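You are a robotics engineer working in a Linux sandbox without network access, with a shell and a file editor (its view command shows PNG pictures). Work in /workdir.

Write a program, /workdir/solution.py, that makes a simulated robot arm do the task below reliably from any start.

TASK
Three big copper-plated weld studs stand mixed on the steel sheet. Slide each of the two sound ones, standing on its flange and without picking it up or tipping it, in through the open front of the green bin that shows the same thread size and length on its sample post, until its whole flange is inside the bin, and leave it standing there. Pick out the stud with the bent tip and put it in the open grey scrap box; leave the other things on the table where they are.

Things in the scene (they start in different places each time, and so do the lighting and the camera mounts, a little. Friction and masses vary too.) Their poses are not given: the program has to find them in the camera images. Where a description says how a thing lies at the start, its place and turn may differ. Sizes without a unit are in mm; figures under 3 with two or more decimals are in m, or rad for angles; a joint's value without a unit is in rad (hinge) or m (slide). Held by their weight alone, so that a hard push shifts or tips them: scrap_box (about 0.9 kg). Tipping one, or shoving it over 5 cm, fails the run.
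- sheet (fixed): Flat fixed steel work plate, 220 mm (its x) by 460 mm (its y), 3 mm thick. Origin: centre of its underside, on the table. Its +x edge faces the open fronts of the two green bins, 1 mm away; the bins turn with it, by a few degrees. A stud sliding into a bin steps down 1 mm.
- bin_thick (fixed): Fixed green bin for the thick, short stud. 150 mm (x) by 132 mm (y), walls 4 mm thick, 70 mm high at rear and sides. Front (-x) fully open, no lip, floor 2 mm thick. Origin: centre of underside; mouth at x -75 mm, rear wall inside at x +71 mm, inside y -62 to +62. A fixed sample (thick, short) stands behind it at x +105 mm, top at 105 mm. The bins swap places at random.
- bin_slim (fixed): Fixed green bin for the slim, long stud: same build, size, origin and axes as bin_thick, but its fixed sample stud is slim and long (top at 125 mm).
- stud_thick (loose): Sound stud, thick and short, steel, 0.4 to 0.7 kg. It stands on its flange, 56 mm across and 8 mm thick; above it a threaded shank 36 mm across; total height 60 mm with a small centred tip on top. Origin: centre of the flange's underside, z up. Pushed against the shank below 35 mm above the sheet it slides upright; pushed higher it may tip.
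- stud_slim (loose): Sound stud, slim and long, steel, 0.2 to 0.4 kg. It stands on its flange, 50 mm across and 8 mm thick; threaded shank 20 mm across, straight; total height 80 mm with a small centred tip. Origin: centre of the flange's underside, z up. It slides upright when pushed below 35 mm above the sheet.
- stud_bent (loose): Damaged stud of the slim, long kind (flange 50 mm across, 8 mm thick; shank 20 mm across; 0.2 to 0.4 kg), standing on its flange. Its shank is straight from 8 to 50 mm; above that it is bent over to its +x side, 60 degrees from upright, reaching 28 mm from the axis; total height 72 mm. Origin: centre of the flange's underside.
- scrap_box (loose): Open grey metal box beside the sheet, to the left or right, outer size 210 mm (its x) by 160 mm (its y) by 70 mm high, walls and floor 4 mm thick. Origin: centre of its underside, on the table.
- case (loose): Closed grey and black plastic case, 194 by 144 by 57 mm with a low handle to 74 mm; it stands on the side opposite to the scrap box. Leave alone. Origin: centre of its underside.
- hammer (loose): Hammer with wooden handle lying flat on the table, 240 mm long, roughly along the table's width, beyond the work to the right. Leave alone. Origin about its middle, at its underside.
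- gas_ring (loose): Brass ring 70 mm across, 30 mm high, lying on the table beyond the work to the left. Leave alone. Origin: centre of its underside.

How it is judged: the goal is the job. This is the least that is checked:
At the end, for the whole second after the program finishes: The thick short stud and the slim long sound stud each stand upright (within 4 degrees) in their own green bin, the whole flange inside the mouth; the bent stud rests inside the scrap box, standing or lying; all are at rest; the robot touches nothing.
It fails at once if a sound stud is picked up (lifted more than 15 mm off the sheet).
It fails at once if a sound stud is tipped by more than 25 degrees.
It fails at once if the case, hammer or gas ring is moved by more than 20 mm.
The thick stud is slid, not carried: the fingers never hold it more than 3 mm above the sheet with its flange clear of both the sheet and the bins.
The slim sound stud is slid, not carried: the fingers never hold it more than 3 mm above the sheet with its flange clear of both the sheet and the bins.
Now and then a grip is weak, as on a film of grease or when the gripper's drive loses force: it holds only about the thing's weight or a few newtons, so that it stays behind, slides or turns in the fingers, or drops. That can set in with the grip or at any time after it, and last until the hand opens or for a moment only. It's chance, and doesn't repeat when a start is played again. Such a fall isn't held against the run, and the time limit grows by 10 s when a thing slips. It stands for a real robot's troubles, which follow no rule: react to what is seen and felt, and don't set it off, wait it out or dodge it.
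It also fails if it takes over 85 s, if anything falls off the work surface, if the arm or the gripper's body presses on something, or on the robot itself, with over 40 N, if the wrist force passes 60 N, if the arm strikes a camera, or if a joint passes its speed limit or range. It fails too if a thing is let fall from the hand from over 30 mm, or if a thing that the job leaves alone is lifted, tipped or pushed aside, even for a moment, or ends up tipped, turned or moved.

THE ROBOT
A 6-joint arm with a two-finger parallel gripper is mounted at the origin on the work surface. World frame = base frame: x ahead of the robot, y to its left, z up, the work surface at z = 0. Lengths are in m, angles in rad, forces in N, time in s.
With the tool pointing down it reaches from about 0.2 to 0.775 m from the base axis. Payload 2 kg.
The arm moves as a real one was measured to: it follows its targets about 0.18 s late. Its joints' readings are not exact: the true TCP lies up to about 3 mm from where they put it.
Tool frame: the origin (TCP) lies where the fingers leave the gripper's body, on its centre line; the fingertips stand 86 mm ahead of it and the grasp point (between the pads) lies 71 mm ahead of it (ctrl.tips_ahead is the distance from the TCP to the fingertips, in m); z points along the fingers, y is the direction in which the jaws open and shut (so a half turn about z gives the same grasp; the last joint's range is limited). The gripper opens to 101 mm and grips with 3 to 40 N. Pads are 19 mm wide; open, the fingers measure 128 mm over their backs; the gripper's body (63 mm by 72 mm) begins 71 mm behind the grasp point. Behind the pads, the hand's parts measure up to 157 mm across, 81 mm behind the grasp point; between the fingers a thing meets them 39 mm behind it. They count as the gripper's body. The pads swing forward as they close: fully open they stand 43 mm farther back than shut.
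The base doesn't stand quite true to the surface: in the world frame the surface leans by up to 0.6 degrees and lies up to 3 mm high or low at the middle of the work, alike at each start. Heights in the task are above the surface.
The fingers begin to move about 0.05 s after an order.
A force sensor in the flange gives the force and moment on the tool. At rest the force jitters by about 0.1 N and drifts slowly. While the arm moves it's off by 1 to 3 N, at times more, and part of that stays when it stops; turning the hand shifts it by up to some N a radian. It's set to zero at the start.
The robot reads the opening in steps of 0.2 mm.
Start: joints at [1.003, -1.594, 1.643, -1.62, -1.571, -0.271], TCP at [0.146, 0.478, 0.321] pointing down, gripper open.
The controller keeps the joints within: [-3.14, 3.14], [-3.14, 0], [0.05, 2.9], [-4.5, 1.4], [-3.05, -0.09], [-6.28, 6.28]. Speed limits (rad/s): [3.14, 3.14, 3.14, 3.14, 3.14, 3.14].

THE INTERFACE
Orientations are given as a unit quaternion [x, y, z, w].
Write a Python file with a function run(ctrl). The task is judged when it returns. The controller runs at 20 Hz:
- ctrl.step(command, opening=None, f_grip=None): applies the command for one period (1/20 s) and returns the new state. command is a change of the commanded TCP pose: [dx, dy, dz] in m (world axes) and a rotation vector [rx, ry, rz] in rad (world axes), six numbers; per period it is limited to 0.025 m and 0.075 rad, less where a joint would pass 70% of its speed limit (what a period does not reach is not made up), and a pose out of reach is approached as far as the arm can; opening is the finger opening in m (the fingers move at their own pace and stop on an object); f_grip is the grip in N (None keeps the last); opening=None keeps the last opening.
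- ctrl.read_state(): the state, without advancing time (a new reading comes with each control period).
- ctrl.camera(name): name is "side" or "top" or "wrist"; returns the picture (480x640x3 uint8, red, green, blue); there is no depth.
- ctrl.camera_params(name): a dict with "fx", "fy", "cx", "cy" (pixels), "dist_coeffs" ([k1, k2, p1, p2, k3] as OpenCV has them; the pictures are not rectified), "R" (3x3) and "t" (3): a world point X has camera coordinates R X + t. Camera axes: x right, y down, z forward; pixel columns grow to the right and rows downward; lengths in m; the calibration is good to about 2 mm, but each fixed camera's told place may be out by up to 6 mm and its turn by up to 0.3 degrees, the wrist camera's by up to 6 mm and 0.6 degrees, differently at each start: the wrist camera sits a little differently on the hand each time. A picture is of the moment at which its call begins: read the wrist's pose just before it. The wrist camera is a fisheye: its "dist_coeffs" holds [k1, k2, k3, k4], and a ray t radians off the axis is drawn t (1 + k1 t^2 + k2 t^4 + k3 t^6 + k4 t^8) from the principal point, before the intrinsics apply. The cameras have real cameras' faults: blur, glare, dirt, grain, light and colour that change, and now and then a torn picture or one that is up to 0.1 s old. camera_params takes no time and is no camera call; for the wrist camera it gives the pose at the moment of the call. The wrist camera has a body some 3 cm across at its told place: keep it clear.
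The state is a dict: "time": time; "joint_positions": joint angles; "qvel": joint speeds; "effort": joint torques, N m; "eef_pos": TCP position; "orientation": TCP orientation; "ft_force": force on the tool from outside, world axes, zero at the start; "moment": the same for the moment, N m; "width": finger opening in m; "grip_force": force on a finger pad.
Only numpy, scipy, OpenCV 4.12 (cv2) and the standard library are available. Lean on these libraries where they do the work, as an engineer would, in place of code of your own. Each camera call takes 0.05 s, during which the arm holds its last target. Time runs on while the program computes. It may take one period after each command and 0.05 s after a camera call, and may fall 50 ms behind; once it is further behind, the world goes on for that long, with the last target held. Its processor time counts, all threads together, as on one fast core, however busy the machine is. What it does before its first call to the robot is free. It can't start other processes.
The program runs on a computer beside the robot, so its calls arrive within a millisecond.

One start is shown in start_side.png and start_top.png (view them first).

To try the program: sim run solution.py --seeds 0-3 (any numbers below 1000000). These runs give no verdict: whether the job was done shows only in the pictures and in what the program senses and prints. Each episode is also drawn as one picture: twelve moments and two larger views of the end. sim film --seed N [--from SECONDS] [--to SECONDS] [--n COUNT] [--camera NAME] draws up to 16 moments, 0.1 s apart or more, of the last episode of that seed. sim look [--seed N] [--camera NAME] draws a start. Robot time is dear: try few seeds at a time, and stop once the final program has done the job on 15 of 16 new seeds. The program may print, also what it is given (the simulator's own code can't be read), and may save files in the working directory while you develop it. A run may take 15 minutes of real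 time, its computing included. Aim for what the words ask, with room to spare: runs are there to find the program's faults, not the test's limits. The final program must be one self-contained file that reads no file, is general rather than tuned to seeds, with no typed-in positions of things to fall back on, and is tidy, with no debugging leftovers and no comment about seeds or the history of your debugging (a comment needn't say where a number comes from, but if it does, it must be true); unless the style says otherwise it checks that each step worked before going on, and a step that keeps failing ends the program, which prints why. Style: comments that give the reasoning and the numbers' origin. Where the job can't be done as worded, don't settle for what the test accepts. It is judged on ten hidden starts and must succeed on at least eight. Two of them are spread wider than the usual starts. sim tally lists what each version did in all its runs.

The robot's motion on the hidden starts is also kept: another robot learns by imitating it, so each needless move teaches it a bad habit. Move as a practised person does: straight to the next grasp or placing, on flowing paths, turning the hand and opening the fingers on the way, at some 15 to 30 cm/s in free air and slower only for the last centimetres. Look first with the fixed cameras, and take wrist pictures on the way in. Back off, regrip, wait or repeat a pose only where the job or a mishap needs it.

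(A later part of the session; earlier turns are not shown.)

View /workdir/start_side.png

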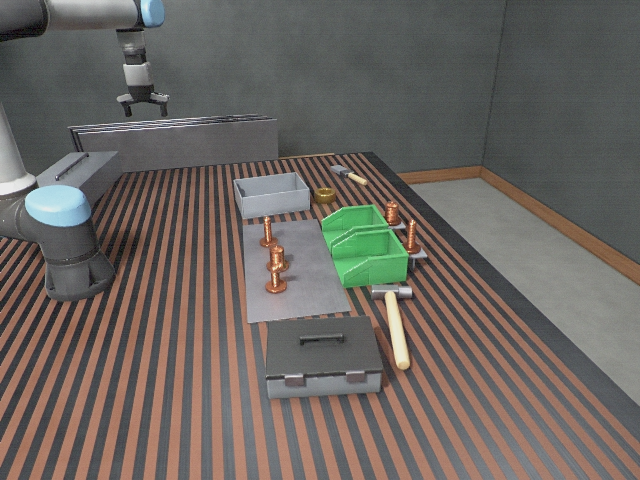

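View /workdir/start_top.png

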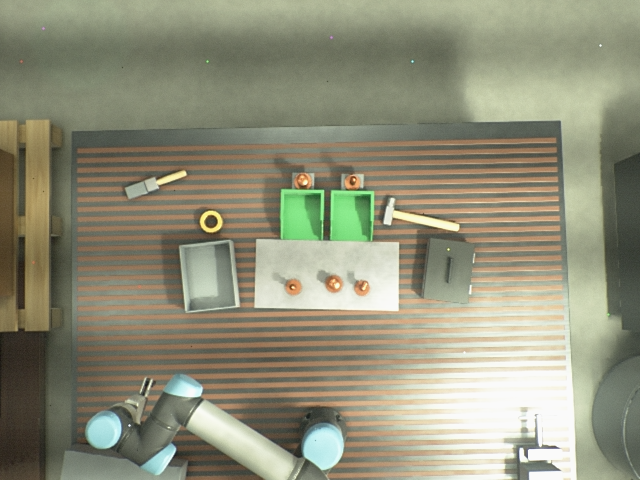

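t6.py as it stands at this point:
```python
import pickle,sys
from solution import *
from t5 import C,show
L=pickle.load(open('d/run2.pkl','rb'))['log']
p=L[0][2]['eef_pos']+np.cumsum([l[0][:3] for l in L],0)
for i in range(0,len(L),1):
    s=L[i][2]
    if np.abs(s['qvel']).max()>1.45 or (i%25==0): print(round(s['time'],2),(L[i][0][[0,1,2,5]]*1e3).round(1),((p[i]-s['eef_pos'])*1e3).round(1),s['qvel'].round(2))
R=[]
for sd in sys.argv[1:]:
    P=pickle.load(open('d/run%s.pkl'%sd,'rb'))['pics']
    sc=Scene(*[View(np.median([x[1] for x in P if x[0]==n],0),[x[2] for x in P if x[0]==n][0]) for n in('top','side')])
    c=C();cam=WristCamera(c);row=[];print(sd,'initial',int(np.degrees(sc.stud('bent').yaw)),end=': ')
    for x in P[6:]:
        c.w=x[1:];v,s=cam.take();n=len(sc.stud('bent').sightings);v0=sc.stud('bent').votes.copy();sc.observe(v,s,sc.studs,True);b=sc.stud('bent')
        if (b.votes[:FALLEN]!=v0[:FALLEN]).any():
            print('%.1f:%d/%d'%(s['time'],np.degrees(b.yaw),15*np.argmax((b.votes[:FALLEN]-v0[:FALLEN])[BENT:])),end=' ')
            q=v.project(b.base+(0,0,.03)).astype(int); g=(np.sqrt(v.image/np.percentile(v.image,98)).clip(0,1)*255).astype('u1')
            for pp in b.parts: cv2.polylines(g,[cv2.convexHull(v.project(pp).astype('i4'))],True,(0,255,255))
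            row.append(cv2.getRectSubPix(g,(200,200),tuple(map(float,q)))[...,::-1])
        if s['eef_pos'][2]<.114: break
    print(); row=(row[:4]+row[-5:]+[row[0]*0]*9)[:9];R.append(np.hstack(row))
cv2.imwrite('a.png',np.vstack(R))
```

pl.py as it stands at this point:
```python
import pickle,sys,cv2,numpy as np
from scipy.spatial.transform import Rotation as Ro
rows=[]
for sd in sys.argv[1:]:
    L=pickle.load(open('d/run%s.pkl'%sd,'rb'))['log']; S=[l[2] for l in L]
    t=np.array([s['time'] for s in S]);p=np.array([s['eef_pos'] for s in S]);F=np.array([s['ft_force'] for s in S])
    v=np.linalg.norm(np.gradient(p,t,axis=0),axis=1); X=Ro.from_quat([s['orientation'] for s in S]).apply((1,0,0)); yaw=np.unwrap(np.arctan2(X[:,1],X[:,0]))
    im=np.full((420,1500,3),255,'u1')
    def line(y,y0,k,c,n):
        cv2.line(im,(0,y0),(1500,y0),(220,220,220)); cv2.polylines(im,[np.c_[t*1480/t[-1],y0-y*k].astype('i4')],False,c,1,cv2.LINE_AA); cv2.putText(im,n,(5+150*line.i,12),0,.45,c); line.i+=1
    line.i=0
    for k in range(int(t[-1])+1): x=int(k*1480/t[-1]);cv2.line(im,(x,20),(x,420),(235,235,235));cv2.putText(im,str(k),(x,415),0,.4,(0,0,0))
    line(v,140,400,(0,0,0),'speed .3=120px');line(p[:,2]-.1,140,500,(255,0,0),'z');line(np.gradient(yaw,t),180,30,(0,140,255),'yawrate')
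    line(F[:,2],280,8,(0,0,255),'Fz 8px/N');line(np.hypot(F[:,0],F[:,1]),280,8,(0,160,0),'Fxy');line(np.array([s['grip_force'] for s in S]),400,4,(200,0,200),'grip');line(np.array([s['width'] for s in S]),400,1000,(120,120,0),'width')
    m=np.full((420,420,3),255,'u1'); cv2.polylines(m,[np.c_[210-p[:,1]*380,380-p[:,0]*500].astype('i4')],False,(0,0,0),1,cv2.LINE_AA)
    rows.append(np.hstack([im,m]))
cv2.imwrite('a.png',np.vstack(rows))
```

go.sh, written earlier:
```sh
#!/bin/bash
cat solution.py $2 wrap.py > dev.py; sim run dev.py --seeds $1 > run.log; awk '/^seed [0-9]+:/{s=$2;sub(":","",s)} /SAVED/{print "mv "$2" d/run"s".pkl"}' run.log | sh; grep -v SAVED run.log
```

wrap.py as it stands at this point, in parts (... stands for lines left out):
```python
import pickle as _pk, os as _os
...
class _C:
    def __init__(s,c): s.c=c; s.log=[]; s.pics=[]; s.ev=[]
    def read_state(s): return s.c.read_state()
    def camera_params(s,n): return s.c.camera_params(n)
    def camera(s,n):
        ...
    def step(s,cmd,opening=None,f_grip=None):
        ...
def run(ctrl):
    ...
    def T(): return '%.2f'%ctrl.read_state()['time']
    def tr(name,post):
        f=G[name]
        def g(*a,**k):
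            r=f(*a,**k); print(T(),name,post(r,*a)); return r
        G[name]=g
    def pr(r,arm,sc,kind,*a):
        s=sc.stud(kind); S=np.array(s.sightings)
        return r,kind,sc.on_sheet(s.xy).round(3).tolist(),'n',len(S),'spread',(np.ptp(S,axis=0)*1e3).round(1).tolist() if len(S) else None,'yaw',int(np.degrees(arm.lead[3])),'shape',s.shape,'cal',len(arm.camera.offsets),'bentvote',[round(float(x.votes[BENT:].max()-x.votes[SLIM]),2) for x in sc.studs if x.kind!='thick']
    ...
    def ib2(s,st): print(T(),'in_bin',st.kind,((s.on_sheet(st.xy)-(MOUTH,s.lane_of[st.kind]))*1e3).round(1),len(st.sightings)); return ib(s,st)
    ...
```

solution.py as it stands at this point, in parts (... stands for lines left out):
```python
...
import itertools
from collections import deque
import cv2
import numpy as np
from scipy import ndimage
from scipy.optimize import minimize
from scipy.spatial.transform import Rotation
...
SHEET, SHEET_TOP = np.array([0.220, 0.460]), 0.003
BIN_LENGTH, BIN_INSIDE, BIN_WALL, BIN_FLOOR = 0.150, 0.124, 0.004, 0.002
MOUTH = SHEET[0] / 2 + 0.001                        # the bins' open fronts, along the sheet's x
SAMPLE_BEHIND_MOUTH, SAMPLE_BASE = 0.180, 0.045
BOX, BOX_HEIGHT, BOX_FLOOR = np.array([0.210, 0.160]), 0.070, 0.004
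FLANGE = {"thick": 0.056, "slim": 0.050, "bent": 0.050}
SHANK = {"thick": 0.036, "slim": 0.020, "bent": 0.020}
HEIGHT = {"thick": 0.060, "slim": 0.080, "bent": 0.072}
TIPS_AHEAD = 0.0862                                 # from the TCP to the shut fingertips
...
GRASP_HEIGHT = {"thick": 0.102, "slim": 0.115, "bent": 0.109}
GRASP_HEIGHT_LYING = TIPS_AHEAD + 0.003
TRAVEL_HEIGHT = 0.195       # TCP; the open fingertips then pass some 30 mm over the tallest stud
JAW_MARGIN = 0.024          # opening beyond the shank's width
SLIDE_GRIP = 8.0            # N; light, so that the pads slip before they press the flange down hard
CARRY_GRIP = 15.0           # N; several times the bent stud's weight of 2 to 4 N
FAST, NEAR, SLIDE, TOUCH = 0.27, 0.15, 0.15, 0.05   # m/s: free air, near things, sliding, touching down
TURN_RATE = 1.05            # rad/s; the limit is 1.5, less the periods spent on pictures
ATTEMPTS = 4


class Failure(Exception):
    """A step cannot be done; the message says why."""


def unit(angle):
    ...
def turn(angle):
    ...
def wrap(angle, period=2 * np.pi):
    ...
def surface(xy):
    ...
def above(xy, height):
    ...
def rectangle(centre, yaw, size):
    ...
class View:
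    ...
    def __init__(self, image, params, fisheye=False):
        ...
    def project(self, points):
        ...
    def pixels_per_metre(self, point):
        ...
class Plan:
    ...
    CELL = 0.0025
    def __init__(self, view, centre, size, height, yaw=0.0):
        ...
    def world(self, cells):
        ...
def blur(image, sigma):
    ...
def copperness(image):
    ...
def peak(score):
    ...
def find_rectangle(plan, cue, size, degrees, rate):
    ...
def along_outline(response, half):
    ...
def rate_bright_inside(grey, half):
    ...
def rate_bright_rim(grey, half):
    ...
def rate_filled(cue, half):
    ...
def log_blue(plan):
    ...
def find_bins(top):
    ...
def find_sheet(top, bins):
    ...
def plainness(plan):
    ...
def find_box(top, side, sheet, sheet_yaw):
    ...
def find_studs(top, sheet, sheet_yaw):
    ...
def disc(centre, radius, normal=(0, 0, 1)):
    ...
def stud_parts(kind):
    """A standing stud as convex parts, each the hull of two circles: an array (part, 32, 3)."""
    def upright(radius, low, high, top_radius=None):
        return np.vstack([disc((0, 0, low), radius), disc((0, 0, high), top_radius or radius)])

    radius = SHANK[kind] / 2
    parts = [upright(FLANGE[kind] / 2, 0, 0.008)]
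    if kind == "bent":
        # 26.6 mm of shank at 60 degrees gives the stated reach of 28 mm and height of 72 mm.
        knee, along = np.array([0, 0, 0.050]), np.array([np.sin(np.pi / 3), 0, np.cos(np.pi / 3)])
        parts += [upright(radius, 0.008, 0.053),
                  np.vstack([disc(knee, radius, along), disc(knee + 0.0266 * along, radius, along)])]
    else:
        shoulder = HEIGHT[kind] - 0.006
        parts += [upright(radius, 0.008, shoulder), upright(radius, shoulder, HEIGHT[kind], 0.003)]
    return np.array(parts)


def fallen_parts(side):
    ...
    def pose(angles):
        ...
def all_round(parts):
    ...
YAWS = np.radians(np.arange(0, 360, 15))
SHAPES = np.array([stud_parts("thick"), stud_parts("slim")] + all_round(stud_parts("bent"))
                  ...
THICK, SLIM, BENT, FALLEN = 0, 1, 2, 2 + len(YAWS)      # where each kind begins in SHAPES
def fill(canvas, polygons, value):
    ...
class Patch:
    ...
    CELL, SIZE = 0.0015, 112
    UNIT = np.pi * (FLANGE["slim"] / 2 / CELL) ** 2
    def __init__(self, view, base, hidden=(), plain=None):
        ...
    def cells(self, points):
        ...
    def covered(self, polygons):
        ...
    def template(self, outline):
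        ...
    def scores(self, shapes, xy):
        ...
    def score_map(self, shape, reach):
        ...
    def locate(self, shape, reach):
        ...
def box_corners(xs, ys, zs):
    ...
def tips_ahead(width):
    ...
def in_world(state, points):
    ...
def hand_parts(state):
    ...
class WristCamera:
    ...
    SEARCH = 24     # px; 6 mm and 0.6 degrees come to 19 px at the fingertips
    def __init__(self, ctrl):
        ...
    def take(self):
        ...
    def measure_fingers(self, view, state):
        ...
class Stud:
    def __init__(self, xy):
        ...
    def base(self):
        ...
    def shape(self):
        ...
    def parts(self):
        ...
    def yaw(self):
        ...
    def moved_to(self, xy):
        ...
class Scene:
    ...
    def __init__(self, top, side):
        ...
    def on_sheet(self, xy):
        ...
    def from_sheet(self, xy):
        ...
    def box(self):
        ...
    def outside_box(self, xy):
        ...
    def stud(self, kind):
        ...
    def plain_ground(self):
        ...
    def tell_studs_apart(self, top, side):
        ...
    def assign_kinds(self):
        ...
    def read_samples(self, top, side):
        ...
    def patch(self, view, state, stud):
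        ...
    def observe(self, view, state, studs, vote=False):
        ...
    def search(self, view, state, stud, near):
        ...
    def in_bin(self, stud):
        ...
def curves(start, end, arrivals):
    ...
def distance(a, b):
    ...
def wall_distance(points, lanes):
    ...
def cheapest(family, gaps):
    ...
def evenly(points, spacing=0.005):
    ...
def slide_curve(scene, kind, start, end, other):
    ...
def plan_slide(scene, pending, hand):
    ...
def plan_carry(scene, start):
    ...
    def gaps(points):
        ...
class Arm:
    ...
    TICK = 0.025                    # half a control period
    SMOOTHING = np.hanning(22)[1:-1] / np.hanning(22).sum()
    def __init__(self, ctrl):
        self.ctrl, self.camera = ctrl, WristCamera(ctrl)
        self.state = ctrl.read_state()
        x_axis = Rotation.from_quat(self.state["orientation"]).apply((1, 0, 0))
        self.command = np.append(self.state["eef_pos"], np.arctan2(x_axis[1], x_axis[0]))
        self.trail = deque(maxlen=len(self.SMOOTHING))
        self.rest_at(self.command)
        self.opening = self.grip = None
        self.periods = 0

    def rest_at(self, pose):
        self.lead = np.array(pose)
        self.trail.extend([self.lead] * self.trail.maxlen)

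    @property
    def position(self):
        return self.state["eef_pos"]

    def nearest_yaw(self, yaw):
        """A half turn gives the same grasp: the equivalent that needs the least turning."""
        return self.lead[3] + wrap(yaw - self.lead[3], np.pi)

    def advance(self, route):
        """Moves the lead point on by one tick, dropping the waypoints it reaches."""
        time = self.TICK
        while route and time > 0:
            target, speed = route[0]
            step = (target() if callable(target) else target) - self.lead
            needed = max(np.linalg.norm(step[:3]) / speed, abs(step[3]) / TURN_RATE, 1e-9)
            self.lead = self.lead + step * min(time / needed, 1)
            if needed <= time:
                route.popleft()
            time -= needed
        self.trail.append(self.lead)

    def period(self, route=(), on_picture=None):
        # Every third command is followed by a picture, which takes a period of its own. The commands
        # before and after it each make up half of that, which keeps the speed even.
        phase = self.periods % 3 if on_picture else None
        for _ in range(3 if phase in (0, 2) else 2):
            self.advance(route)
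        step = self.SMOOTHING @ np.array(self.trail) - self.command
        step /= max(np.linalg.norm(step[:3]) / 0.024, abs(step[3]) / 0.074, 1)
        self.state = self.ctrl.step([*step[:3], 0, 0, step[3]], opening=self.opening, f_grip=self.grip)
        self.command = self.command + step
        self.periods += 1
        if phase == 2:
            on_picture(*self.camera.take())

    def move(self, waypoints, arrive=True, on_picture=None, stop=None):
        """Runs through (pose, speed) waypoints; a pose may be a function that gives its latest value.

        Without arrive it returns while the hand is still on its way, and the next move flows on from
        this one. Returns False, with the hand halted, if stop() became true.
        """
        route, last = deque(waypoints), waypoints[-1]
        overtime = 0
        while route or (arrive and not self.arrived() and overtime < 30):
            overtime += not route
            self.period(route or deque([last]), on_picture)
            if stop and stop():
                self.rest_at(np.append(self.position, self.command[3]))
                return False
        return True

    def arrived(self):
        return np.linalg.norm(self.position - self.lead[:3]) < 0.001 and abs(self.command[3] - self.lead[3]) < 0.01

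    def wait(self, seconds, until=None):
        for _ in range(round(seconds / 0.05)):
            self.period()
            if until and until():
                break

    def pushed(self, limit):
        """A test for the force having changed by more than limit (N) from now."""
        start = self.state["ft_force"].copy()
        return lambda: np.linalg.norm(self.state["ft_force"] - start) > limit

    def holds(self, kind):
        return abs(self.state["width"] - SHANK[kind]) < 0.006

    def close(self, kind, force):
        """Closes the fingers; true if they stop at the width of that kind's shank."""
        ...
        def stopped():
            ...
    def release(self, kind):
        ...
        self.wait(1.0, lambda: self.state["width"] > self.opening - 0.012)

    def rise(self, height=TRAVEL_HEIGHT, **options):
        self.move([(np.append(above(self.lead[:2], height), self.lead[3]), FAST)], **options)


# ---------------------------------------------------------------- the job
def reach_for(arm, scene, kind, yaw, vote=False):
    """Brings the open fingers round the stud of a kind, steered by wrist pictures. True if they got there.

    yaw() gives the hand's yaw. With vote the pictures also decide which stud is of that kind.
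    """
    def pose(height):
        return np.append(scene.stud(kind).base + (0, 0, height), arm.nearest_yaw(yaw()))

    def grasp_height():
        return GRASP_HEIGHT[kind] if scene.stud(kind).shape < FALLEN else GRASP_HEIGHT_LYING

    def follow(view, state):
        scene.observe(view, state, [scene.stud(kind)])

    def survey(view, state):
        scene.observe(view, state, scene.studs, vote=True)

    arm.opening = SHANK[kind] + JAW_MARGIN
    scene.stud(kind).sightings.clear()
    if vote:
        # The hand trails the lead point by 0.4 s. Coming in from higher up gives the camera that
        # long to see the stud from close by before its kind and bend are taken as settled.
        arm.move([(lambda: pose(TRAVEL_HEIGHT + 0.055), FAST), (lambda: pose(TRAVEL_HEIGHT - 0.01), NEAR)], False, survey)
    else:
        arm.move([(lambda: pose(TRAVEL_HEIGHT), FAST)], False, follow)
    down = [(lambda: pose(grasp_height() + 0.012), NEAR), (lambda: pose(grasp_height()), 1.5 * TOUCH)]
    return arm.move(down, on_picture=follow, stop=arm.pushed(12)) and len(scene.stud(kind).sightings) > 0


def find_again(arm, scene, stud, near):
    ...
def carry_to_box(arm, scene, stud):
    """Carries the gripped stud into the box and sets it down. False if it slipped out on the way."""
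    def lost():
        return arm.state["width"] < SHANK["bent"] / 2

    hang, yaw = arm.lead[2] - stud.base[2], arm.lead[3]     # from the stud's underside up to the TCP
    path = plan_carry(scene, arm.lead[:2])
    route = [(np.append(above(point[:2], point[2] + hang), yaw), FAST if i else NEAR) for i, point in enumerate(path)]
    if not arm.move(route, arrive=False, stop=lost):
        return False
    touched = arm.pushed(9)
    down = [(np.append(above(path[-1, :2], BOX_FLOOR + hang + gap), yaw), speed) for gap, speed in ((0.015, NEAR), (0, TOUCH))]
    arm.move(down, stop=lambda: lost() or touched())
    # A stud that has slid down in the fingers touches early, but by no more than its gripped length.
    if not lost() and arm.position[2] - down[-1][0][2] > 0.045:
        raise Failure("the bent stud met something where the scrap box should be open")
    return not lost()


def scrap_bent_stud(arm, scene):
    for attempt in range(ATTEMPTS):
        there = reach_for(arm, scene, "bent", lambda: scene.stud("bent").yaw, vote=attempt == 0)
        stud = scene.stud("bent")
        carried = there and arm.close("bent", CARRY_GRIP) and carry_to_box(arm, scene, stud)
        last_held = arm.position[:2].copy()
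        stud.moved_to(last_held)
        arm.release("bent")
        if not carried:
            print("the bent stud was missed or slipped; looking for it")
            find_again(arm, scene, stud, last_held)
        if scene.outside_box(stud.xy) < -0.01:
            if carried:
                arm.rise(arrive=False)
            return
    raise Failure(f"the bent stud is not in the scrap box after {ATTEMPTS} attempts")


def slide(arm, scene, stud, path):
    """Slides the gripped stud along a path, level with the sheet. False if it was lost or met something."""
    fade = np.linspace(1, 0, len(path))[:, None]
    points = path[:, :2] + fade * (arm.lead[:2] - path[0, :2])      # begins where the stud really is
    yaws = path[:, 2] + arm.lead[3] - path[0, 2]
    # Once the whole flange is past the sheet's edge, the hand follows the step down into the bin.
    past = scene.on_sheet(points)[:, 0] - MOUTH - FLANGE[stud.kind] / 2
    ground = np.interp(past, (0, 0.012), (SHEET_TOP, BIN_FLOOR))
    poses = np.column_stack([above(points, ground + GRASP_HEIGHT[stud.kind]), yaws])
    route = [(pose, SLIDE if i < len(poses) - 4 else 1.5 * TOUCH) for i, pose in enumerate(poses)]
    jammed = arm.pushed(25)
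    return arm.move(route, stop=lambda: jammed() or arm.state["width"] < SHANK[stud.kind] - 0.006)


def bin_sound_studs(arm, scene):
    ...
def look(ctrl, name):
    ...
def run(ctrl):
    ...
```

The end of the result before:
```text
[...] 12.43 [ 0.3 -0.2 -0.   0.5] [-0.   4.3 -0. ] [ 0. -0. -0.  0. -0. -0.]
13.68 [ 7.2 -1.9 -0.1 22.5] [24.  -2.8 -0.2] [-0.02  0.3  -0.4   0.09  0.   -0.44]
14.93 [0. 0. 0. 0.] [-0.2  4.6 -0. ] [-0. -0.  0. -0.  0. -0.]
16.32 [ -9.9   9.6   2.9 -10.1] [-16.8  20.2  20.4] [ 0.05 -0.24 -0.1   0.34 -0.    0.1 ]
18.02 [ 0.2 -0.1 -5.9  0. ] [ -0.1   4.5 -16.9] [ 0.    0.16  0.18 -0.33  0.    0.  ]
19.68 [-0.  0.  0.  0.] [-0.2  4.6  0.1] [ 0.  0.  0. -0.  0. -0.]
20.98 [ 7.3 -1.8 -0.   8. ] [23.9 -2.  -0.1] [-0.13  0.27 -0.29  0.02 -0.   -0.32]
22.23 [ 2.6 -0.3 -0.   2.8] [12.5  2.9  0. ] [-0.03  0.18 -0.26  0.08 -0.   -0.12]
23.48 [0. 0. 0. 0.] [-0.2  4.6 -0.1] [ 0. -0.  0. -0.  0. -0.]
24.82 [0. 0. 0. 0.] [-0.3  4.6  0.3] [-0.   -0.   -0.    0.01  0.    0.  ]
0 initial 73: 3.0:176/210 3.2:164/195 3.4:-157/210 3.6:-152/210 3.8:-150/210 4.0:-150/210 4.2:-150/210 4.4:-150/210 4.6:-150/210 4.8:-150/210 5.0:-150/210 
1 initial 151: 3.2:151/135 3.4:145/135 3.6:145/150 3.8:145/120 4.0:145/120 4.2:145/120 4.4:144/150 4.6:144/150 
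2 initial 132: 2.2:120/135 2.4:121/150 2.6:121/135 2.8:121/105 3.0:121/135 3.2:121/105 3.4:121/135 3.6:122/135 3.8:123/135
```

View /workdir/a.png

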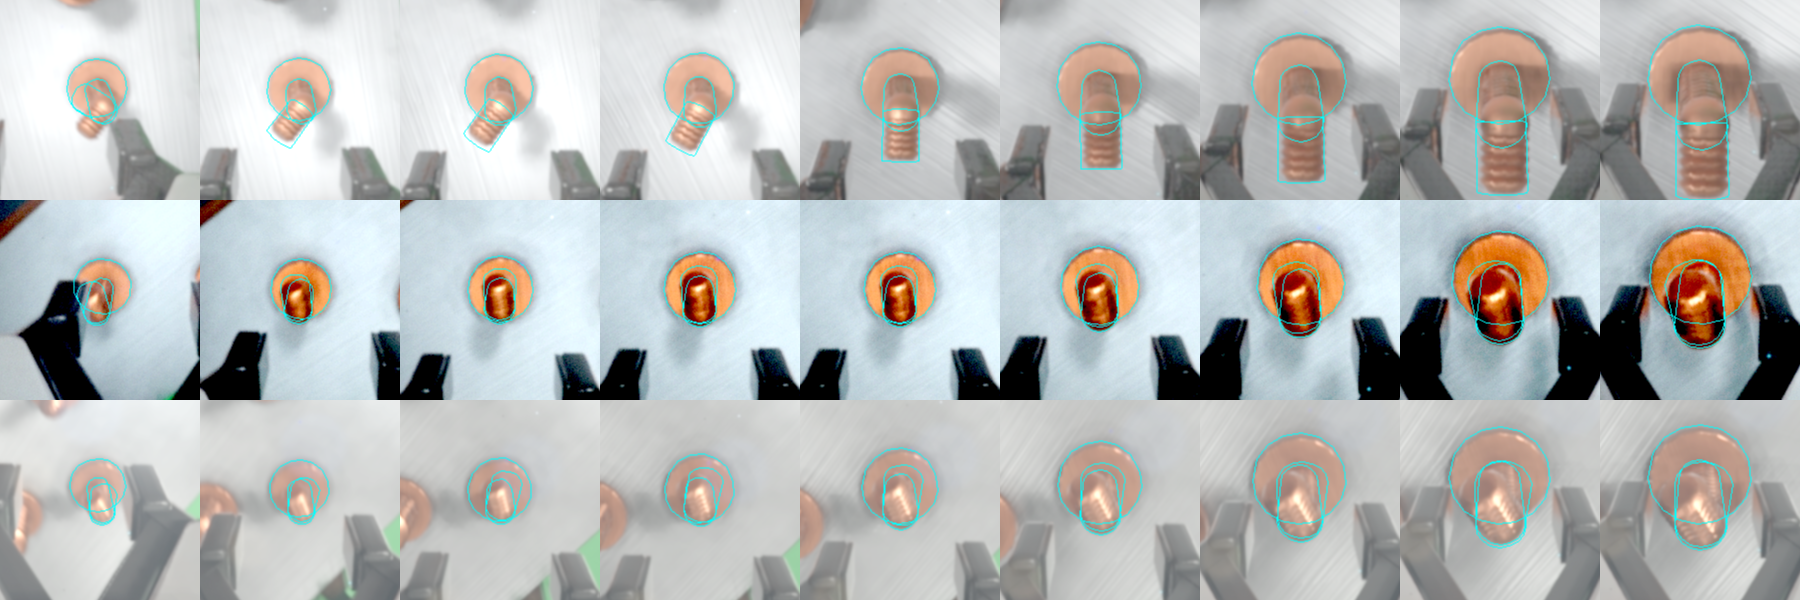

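```bash
cd /workdir; python3 - <<'E'
s=open('solution.py').read()
def rep(a,b):
    global s
    assert s.count(a)==1,a
    s=s.replace(a,b)
rep('''TURN_RATE = 1.05            # rad/s; the limit is 1.5, less the periods spent on pictures
''','''TURN_RATE = 1.0             # rad/s; the limit of 1.5, less the periods spent on pictures
''')
rep('''        # 26.6 mm of shank at 60 degrees gives the stated reach of 28 mm and height of 72 mm.
''','''        # 26.6 mm of shank at 60 degrees gives the stated reach of 28 mm and height of 72 mm. Its
        # thread and rounded end make it look about 1 mm smaller all round.
''')
rep("disc(knee, radius, along), disc(knee + 0.0266 * along, radius, along)","disc(knee, radius, along), disc(knee + 0.0256 * along, radius - 0.001, along)")
rep('''    def nearest_yaw(self, yaw):
        """A half turn gives the same grasp: the equivalent that needs the least turning."""
        return self.lead[3] + wrap(yaw - self.lead[3], np.pi)
''','''    def equivalent_yaw(self, yaw, longest_turn):
        """The yaw itself if it is within longest_turn, else half a turn from it: the grasp is the same."""
        change = wrap(yaw - self.lead[3])
        return self.lead[3] + (change if abs(change) <= longest_turn else wrap(change, np.pi))

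    @staticmethod
    def last_joint_turn(pose, step):
        """The last joint makes the hand's turn and undoes the base's."""
        return abs(step[3] - (pose[0] * step[1] - pose[1] * step[0]) / (pose[0] ** 2 + pose[1] ** 2))
''')
rep('''abs(step[3]) / TURN_RATE, 1e-9)''','''abs(step[3]) / TURN_RATE,
                         self.last_joint_turn(self.lead, step) / (1.3 * TURN_RATE), 1e-9)''')
rep('''        step /= max(np.linalg.norm(step[:3]) / 0.024, abs(step[3]) / 0.074, 1)
''','''        # Just inside the controller's limits for a period, because what it cuts off is lost.
        step /= max(np.linalg.norm(step[:3]) / 0.024, abs(step[3]) / 0.074, self.last_joint_turn(self.command, step) / 0.1, 1)
''')
rep('''        self.periods += 1
''','''        self.forces.append(self.state["ft_force"])
        self.periods += 1
''')
rep('''        self.periods = 0
''','''        self.forces = deque(maxlen=10)
        self.periods = 0
''')
rep('''            overtime += not route
''','''            overtime += not route
            if overtime == 20:      # standing short of the goal: some command was cut off after all
                self.command[:3] = self.position
''')
rep("overtime < 30","overtime < 35")
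rep("self.lead[:3]) < 0.001 and","self.lead[:3]) < 0.0015 and")
rep('''    def pushed(self, limit):
        """A test for the force having changed by more than limit (N) from now."""
        start = self.state["ft_force"].copy()
        return lambda: np.linalg.norm(self.state["ft_force"] - start) > limit
''','''    def force_change(self):
        """The change of force over the last half second; the reading drifts too much over longer."""
        return self.forces[-1] - self.forces[0]
''')
rep('''def reach_for(arm, scene, kind, yaw, vote=False):''','''def reach_for(arm, scene, kind, yaw, longest_turn=np.pi / 2, vote=False):''')
rep("arm.nearest_yaw(yaw())","arm.equivalent_yaw(yaw(), longest_turn)")
rep("stop=arm.pushed(12))","stop=lambda: arm.force_change()[2] > 8)")
rep('''    touched = arm.pushed(9)
''','')
rep("lost() or touched())","lost() or arm.force_change()[2] > 8)")
rep('''        there = reach_for(arm, scene, "bent", lambda: scene.stud("bent").yaw, vote=attempt == 0)
''','''        # The bend shows best pointing away from the wrist camera; that is worth a longer turn on the way in.
        there = reach_for(arm, scene, "bent", lambda: scene.stud("bent").yaw + np.pi,
                          longest_turn=np.radians(125 if attempt == 0 else 90), vote=attempt == 0)
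''')
rep('''    # Once the whole flange is past the sheet's edge, the hand follows the step down into the bin.
''','''    # As the flange leaves the sheet, the hand follows the step down into the bin. It also sinks by
    # 0.4 mm on the way, so that the stud's weight stays on the flange and not in the fingers.
''')
rep("np.interp(past, (0, 0.012), (SHEET_TOP, BIN_FLOOR))","np.interp(past, (-0.004, 0.004), (SHEET_TOP, BIN_FLOOR)) - 0.0004 * (1 - fade[:, 0])")
rep('''    jammed = arm.pushed(25)
    return arm.move(route, stop=lambda: jammed() or arm.state["width"] < SHANK[stud.kind] - 0.006)''','''    return arm.move(route, stop=lambda: np.linalg.norm(arm.force_change()) > 20 or arm.state["width"] < SHANK[stud.kind] - 0.006)''')
open('solution.py','w').write(s)
E
sed -i 's/def pr(r,arm,sc,kind,\*a)/def pr(r,arm,sc,kind,*a)/' wrap.py; python3 t6.py 0 1 2 | tail -3; ./go.sh 3-10; python3 pl.py 3 4 5 6; mv a.png b.png; python3 pl.py 7 8 9 10
```

View /workdir/b.png

View /workdir/a.png

```text
0 initial 69: 3.0:-157/210 3.2:-154/210 3.4:-151/210 3.6:-150/210 3.8:-150/210 4.0:-150/210 4.2:-150/210 4.4:-150/210 4.6:-150/210 4.8:-150/210 5.0:-150/210 
1 initial 150: 3.2:149/180 3.4:146/135 3.6:145/150 3.8:146/120 4.0:145/120 4.2:145/165 4.4:144/150 4.6:144/150 
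2 initial 126: 2.2:121/135 2.4:121/150 2.6:121/135 2.8:121/105 3.0:121/135 3.2:121/105 3.4:121/135 3.6:121/135 3.8:122/135 
seed 3: ran (19.35 s, 0.1 s of it while the program computed)
  peaks (forces smoothed over 0.04 s; joint_speed as a share of its limit): {'wrist_N': 8.78, 'joint_speed': 0.46}
  printed:
    3.65 reach_for (True, 'bent', [0.04, 0.181], 'n', 5, 'spread', [0.6, 0.3], 'yaw', 134, 'shape', 23, 'cal', 15, 'bentvote', [0.0, 0.2])
    6.40 carry_to_box (True, 0.0194)
    9.35 reach_for (True, 'slim', [0.024, 0.059], 'n', 5, 'spread', [0.5, 0.5], 'yaw', 106, 'shape', 1, 'cal', 24, 'bentvote', [0.0, 0.2])
    11.45 slide (True, 0.0194, 160)
    12.00 in_bin slim [64.7 -0.6] 2
    14.45 reach_for (True, 'thick', [0.001, -0.182], 'n', 5, 'spread', [0.3, 0.8], 'yaw', 142, 'shape', 0, 'cal', 24, 'bentvote', [0.0, 0.2])
    16.85 slide (True, 0.0355, 215)
    17.45 in_bin thick [63.9 -1.9] 2
    done: the bent stud is in the scrap box and both sound studs stand in their bins
seed 4: ran (21.73 s, 0.28 s of it while the program computed)
  peaks (forces smoothed over 0.04 s; joint_speed as a share of its limit): {'wrist_N': 31.0, 'joint_speed': 0.38}
  printed:
    3.72 reach_for (True, 'bent', [0.031, 0.034], 'n', 5, 'spread', [0.9, 0.4], 'yaw', 29, 'shape', 16, 'cal', 22, 'bentvote', [-0.19, 0.74])
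    6.77 carry_to_box (True, 0.0192)
    9.47 reach_for (True, 'thick', [0.025, 0.14], 'n', 5, 'spread', [0.9, 0.3], 'yaw', -2, 'shape', 0, 'cal', 24, 'bentvote', [-0.19, 0.74])
    12.67 slide (True, 0.0355, 315)
    13.27 in_bin thick [64.3 -0.4] 2
    16.07 reach_for (True, 'slim', [0.026, -0.11], 'n', 5, 'spread', [0.6, 0.1], 'yaw', -5, 'shape', 1, 'cal', 24, 'bentvote', [-0.19, 0.74])
    19.17 slide (True, 0.0194, 285)
    19.67 in_bin slim [63.5  0.3] 1
    done: the bent stud is in the scrap box and both sound studs stand in their bins
seed 5: ran (19.92 s, 0.22 s of it while the program computed)
  peaks (forces smoothed over 0.04 s; joint_speed as a share of its limit): {'wrist_N': 8.55, 'joint_speed': 0.25}
  printed:
    3.42 reach_for (True, 'bent', [-0.014, 0.159], 'n', 5, 'spread', [0.2, 0.6], 'yaw', 75, 'shape', 19, 'cal', 13, 'bentvote', [0.01, 0.97])
    7.47 carry_to_box (True, 0.0198)
    10.42 reach_for (True, 'slim', [-0.008, -0.099], 'n', 5, 'spread', [0.5, 0.5], 'yaw', 103, 'shape', 1, 'cal', 24, 'bentvote', [0.01, 0.97])
    12.72 slide (True, 0.0194, 195)
    13.22 in_bin slim [62.7 -0.1] 1
    15.22 reach_for (True, 'thick', [0.011, 0.024], 'n', 5, 'spread', [0.7, 0.9], 'yaw', 118, 'shape', 0, 'cal', 24, 'bentvote', [0.01, 0.97])
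    17.42 slide (True, 0.0355, 180)
    17.97 in_bin thick [65.7 -1.6] 2
    done: the bent stud is in the scrap box and both sound studs stand in their bins
seed 6: ran (24.07 s, 0.22 s of it while the program computed)
  peaks (forces smoothed over 0.04 s; joint_speed as a share of its limit): {'wrist_N': 8.08, 'joint_speed': 0.45}
  printed:
    4.37 reach_for (True, 'bent', [-0.001, -0.055], 'n', 5, 'spread', [0.9, 2.1], 'yaw', 101, 'shape', 9, 'cal', 23, 'bentvote', [-0.46, 0.26])
    7.87 carry_to_box (True, 0.0198)
    11.22 reach_for (True, 'slim', [0.028, 0.155], 'n', 5, 'spread', [0.5, 0.8], 'yaw', 190, 'shape', 1, 'cal', 25, 'bentvote', [-0.46, 0.26])
    14.67 slide (True, 0.0194, 335)
    15.22 in_bin slim [64.3  2.6] 2
    18.02 reach_for (True, 'thick', [0.036, -0.171], 'n', 5, 'spread', [0.8, 0.5], 'yaw', 178, 'shape', 0, 'cal', 25, 'bentvote', [-0.46, 0.26])
    21.57 slide (True, 0.0355, 350)
    22.17 in_bin thick [64.5 -1.1] 2
    done: the bent stud is in the scrap box and both sound studs stand in their bins
seed 7: ran (20.88 s, 0.18 s of it while the program computed)
  peaks (forces smoothed over 0.04 s; joint_speed as a share of its limit): {'wrist_N': 7.19, 'joint_speed': 0.47}
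  printed:
    4.73 reach_for (True, 'bent', [0.04, -0.011], 'n', 5, 'spread', [0.2, 0.5], 'yaw', 148, 'shape', 24, 'cal', 25, 'bentvote', [-0.91, 0.27])
    8.23 carry_to_box (True, 0.0194)
    11.18 reach_for (True, 'thick', [0.038, -0.103], 'n', 5, 'spread', [0.3, 0.5], 'yaw', 103, 'shape', 0, 'cal', 25, 'bentvote', [-0.91, 0.27])
    13.13 slide (True, 0.0355, 145)
    13.68 in_bin thick [66.  -0.8] 2
    16.03 reach_for (True, 'slim', [-0.014, 0.146], 'n', 5, 'spread', [0.8, 0.2], 'yaw', 68, 'shape', 1, 'cal', 25, 'bentvote', [-0.91, 0.27])
    18.43 slide (True, 0.0194, 205)
    18.98 in_bin slim [65.   1.2] 2
    done: the bent stud is in the scrap box and both sound studs stand in their bins
seed 8: ran (20.32 s, 0.27 s of it while the program computed)
  peaks (forces smoothed over 0.04 s; joint_speed as a share of its limit): {'wrist_N': 7.55, 'joint_speed': 0.48}
  printed:
    4.73 reach_for (True, 'bent', [-0.035, -0.152], 'n', 5, 'spread', [0.2, 0.4], 'yaw', 45, 'shape', 5, 'cal', 25, 'bentvote', [-0.05, 1.63])
    8.48 carry_to_box (True, 0.0201)
    11.28 reach_for (True, 'thick', [-0.006, 0.091], 'n', 5, 'spread', [0.2, 0.4], 'yaw', 91, 'shape', 0, 'cal', 25, 'bentvote', [-0.05, 1.63])
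    13.53 slide (True, 0.0355, 190)
    14.08 in_bin thick [66.1 -0.3] 2
    15.88 reach_for (True, 'slim', [0.06, -0.04], 'n', 5, 'spread', [0.2, 0.4], 'yaw', 58, 'shape', 1, 'cal', 25, 'bentvote', [-0.05, 1.63])
    17.78 slide (True, 0.0194, 130)
    18.33 in_bin slim [64.  -0.5] 2
    done: the bent stud is in the scrap box and both sound studs stand in their bins
seed 9: ran (21.24 s, 0.19 s of it while the program computed)
  peaks (forces smoothed over 0.04 s; joint_speed as a share of its limit): {'wrist_N': 7.29, 'joint_speed': 0.44}
  printed:
    4.34 reach_for (True, 'bent', [-0.022, 0.046], 'n', 5, 'spread', [0.1, 1.2], 'yaw', 89, 'shape', 20, 'cal', 18, 'bentvote', [-0.01, 0.22])
    7.84 carry_to_box (True, 0.0194)
    10.54 reach_for (True, 'slim', [-0.055, -0.182], 'n', 5, 'spread', [0.8, 1.7], 'yaw', 126, 'shape', 1, 'cal', 24, 'bentvote', [-0.01, 0.22])
    13.29 slide (True, 0.0194, 260)
    13.84 in_bin slim [62.7 -1.2] 2
    16.44 reach_for (True, 'thick', [0.037, 0.17], 'n', 5, 'spread', [0.9, 0.6], 'yaw', 25, 'shape', 0, 'cal', 24, 'bentvote', [-0.01, 0.22])
    18.74 slide (True, 0.0358, 185)
    19.34 in_bin thick [67.  -1.8] 2
    done: the bent stud is in the scrap box and both sound studs stand in their bins
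seed 10: ran (21.13 s, 0.23 s of it while the program computed)
  peaks (forces smoothed over 0.04 s; joint_speed as a share of its limit): {'wrist_N': 7.09, 'joint_speed': 0.46}
  printed:
    4.33 reach_for (True, 'bent', [0.02, 0.15], 'n', 5, 'spread', [1.0, 0.3], 'yaw', 75, 'shape', 19, 'cal', 24, 'bentvote', [-0.18, 0.39])
    7.12 carry_to_box (True, 0.0196)
    10.62 reach_for (True, 'slim', [0.032, -0.062], 'n', 5, 'spread', [1.1, 1.4], 'yaw', 159, 'shape', 1, 'cal', 24, 'bentvote', [-0.18, 0.39])
    13.22 slide (True, 0.0196, 225)
    13.72 in_bin slim [64.4 -0.7] 1
    16.07 reach_for (True, 'thick', [-0.039, -0.116], 'n', 5, 'spread', [0.5, 0.6], 'yaw', 103, 'shape', 0, 'cal', 24, 'bentvote', [-0.18, 0.39])
    18.57 slide (True, 0.0355, 225)
    19.18 in_bin thick [64.9 -0.4] 2
    done: the bent stud is in the scrap box and both sound studs stand in their bins
seed 3 drawn, picture: /workdir/pics/film_37_3.png
seed 4 drawn, picture: /workdir/pics/film_37_4.png
seed 5 drawn, picture: /workdir/pics/film_37_5.png
seed 6 drawn, picture: /workdir/pics/film_37_6.png
seed 7 drawn, picture: /workdir/pics/film_37_7.png
seed 8 drawn, picture: /workdir/pics/film_37_8.png
seed 9 drawn, picture: /workdir/pics/film_37_9.png
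seed 10 drawn, picture: /workdir/pics/film_37_10.png
8 run
```

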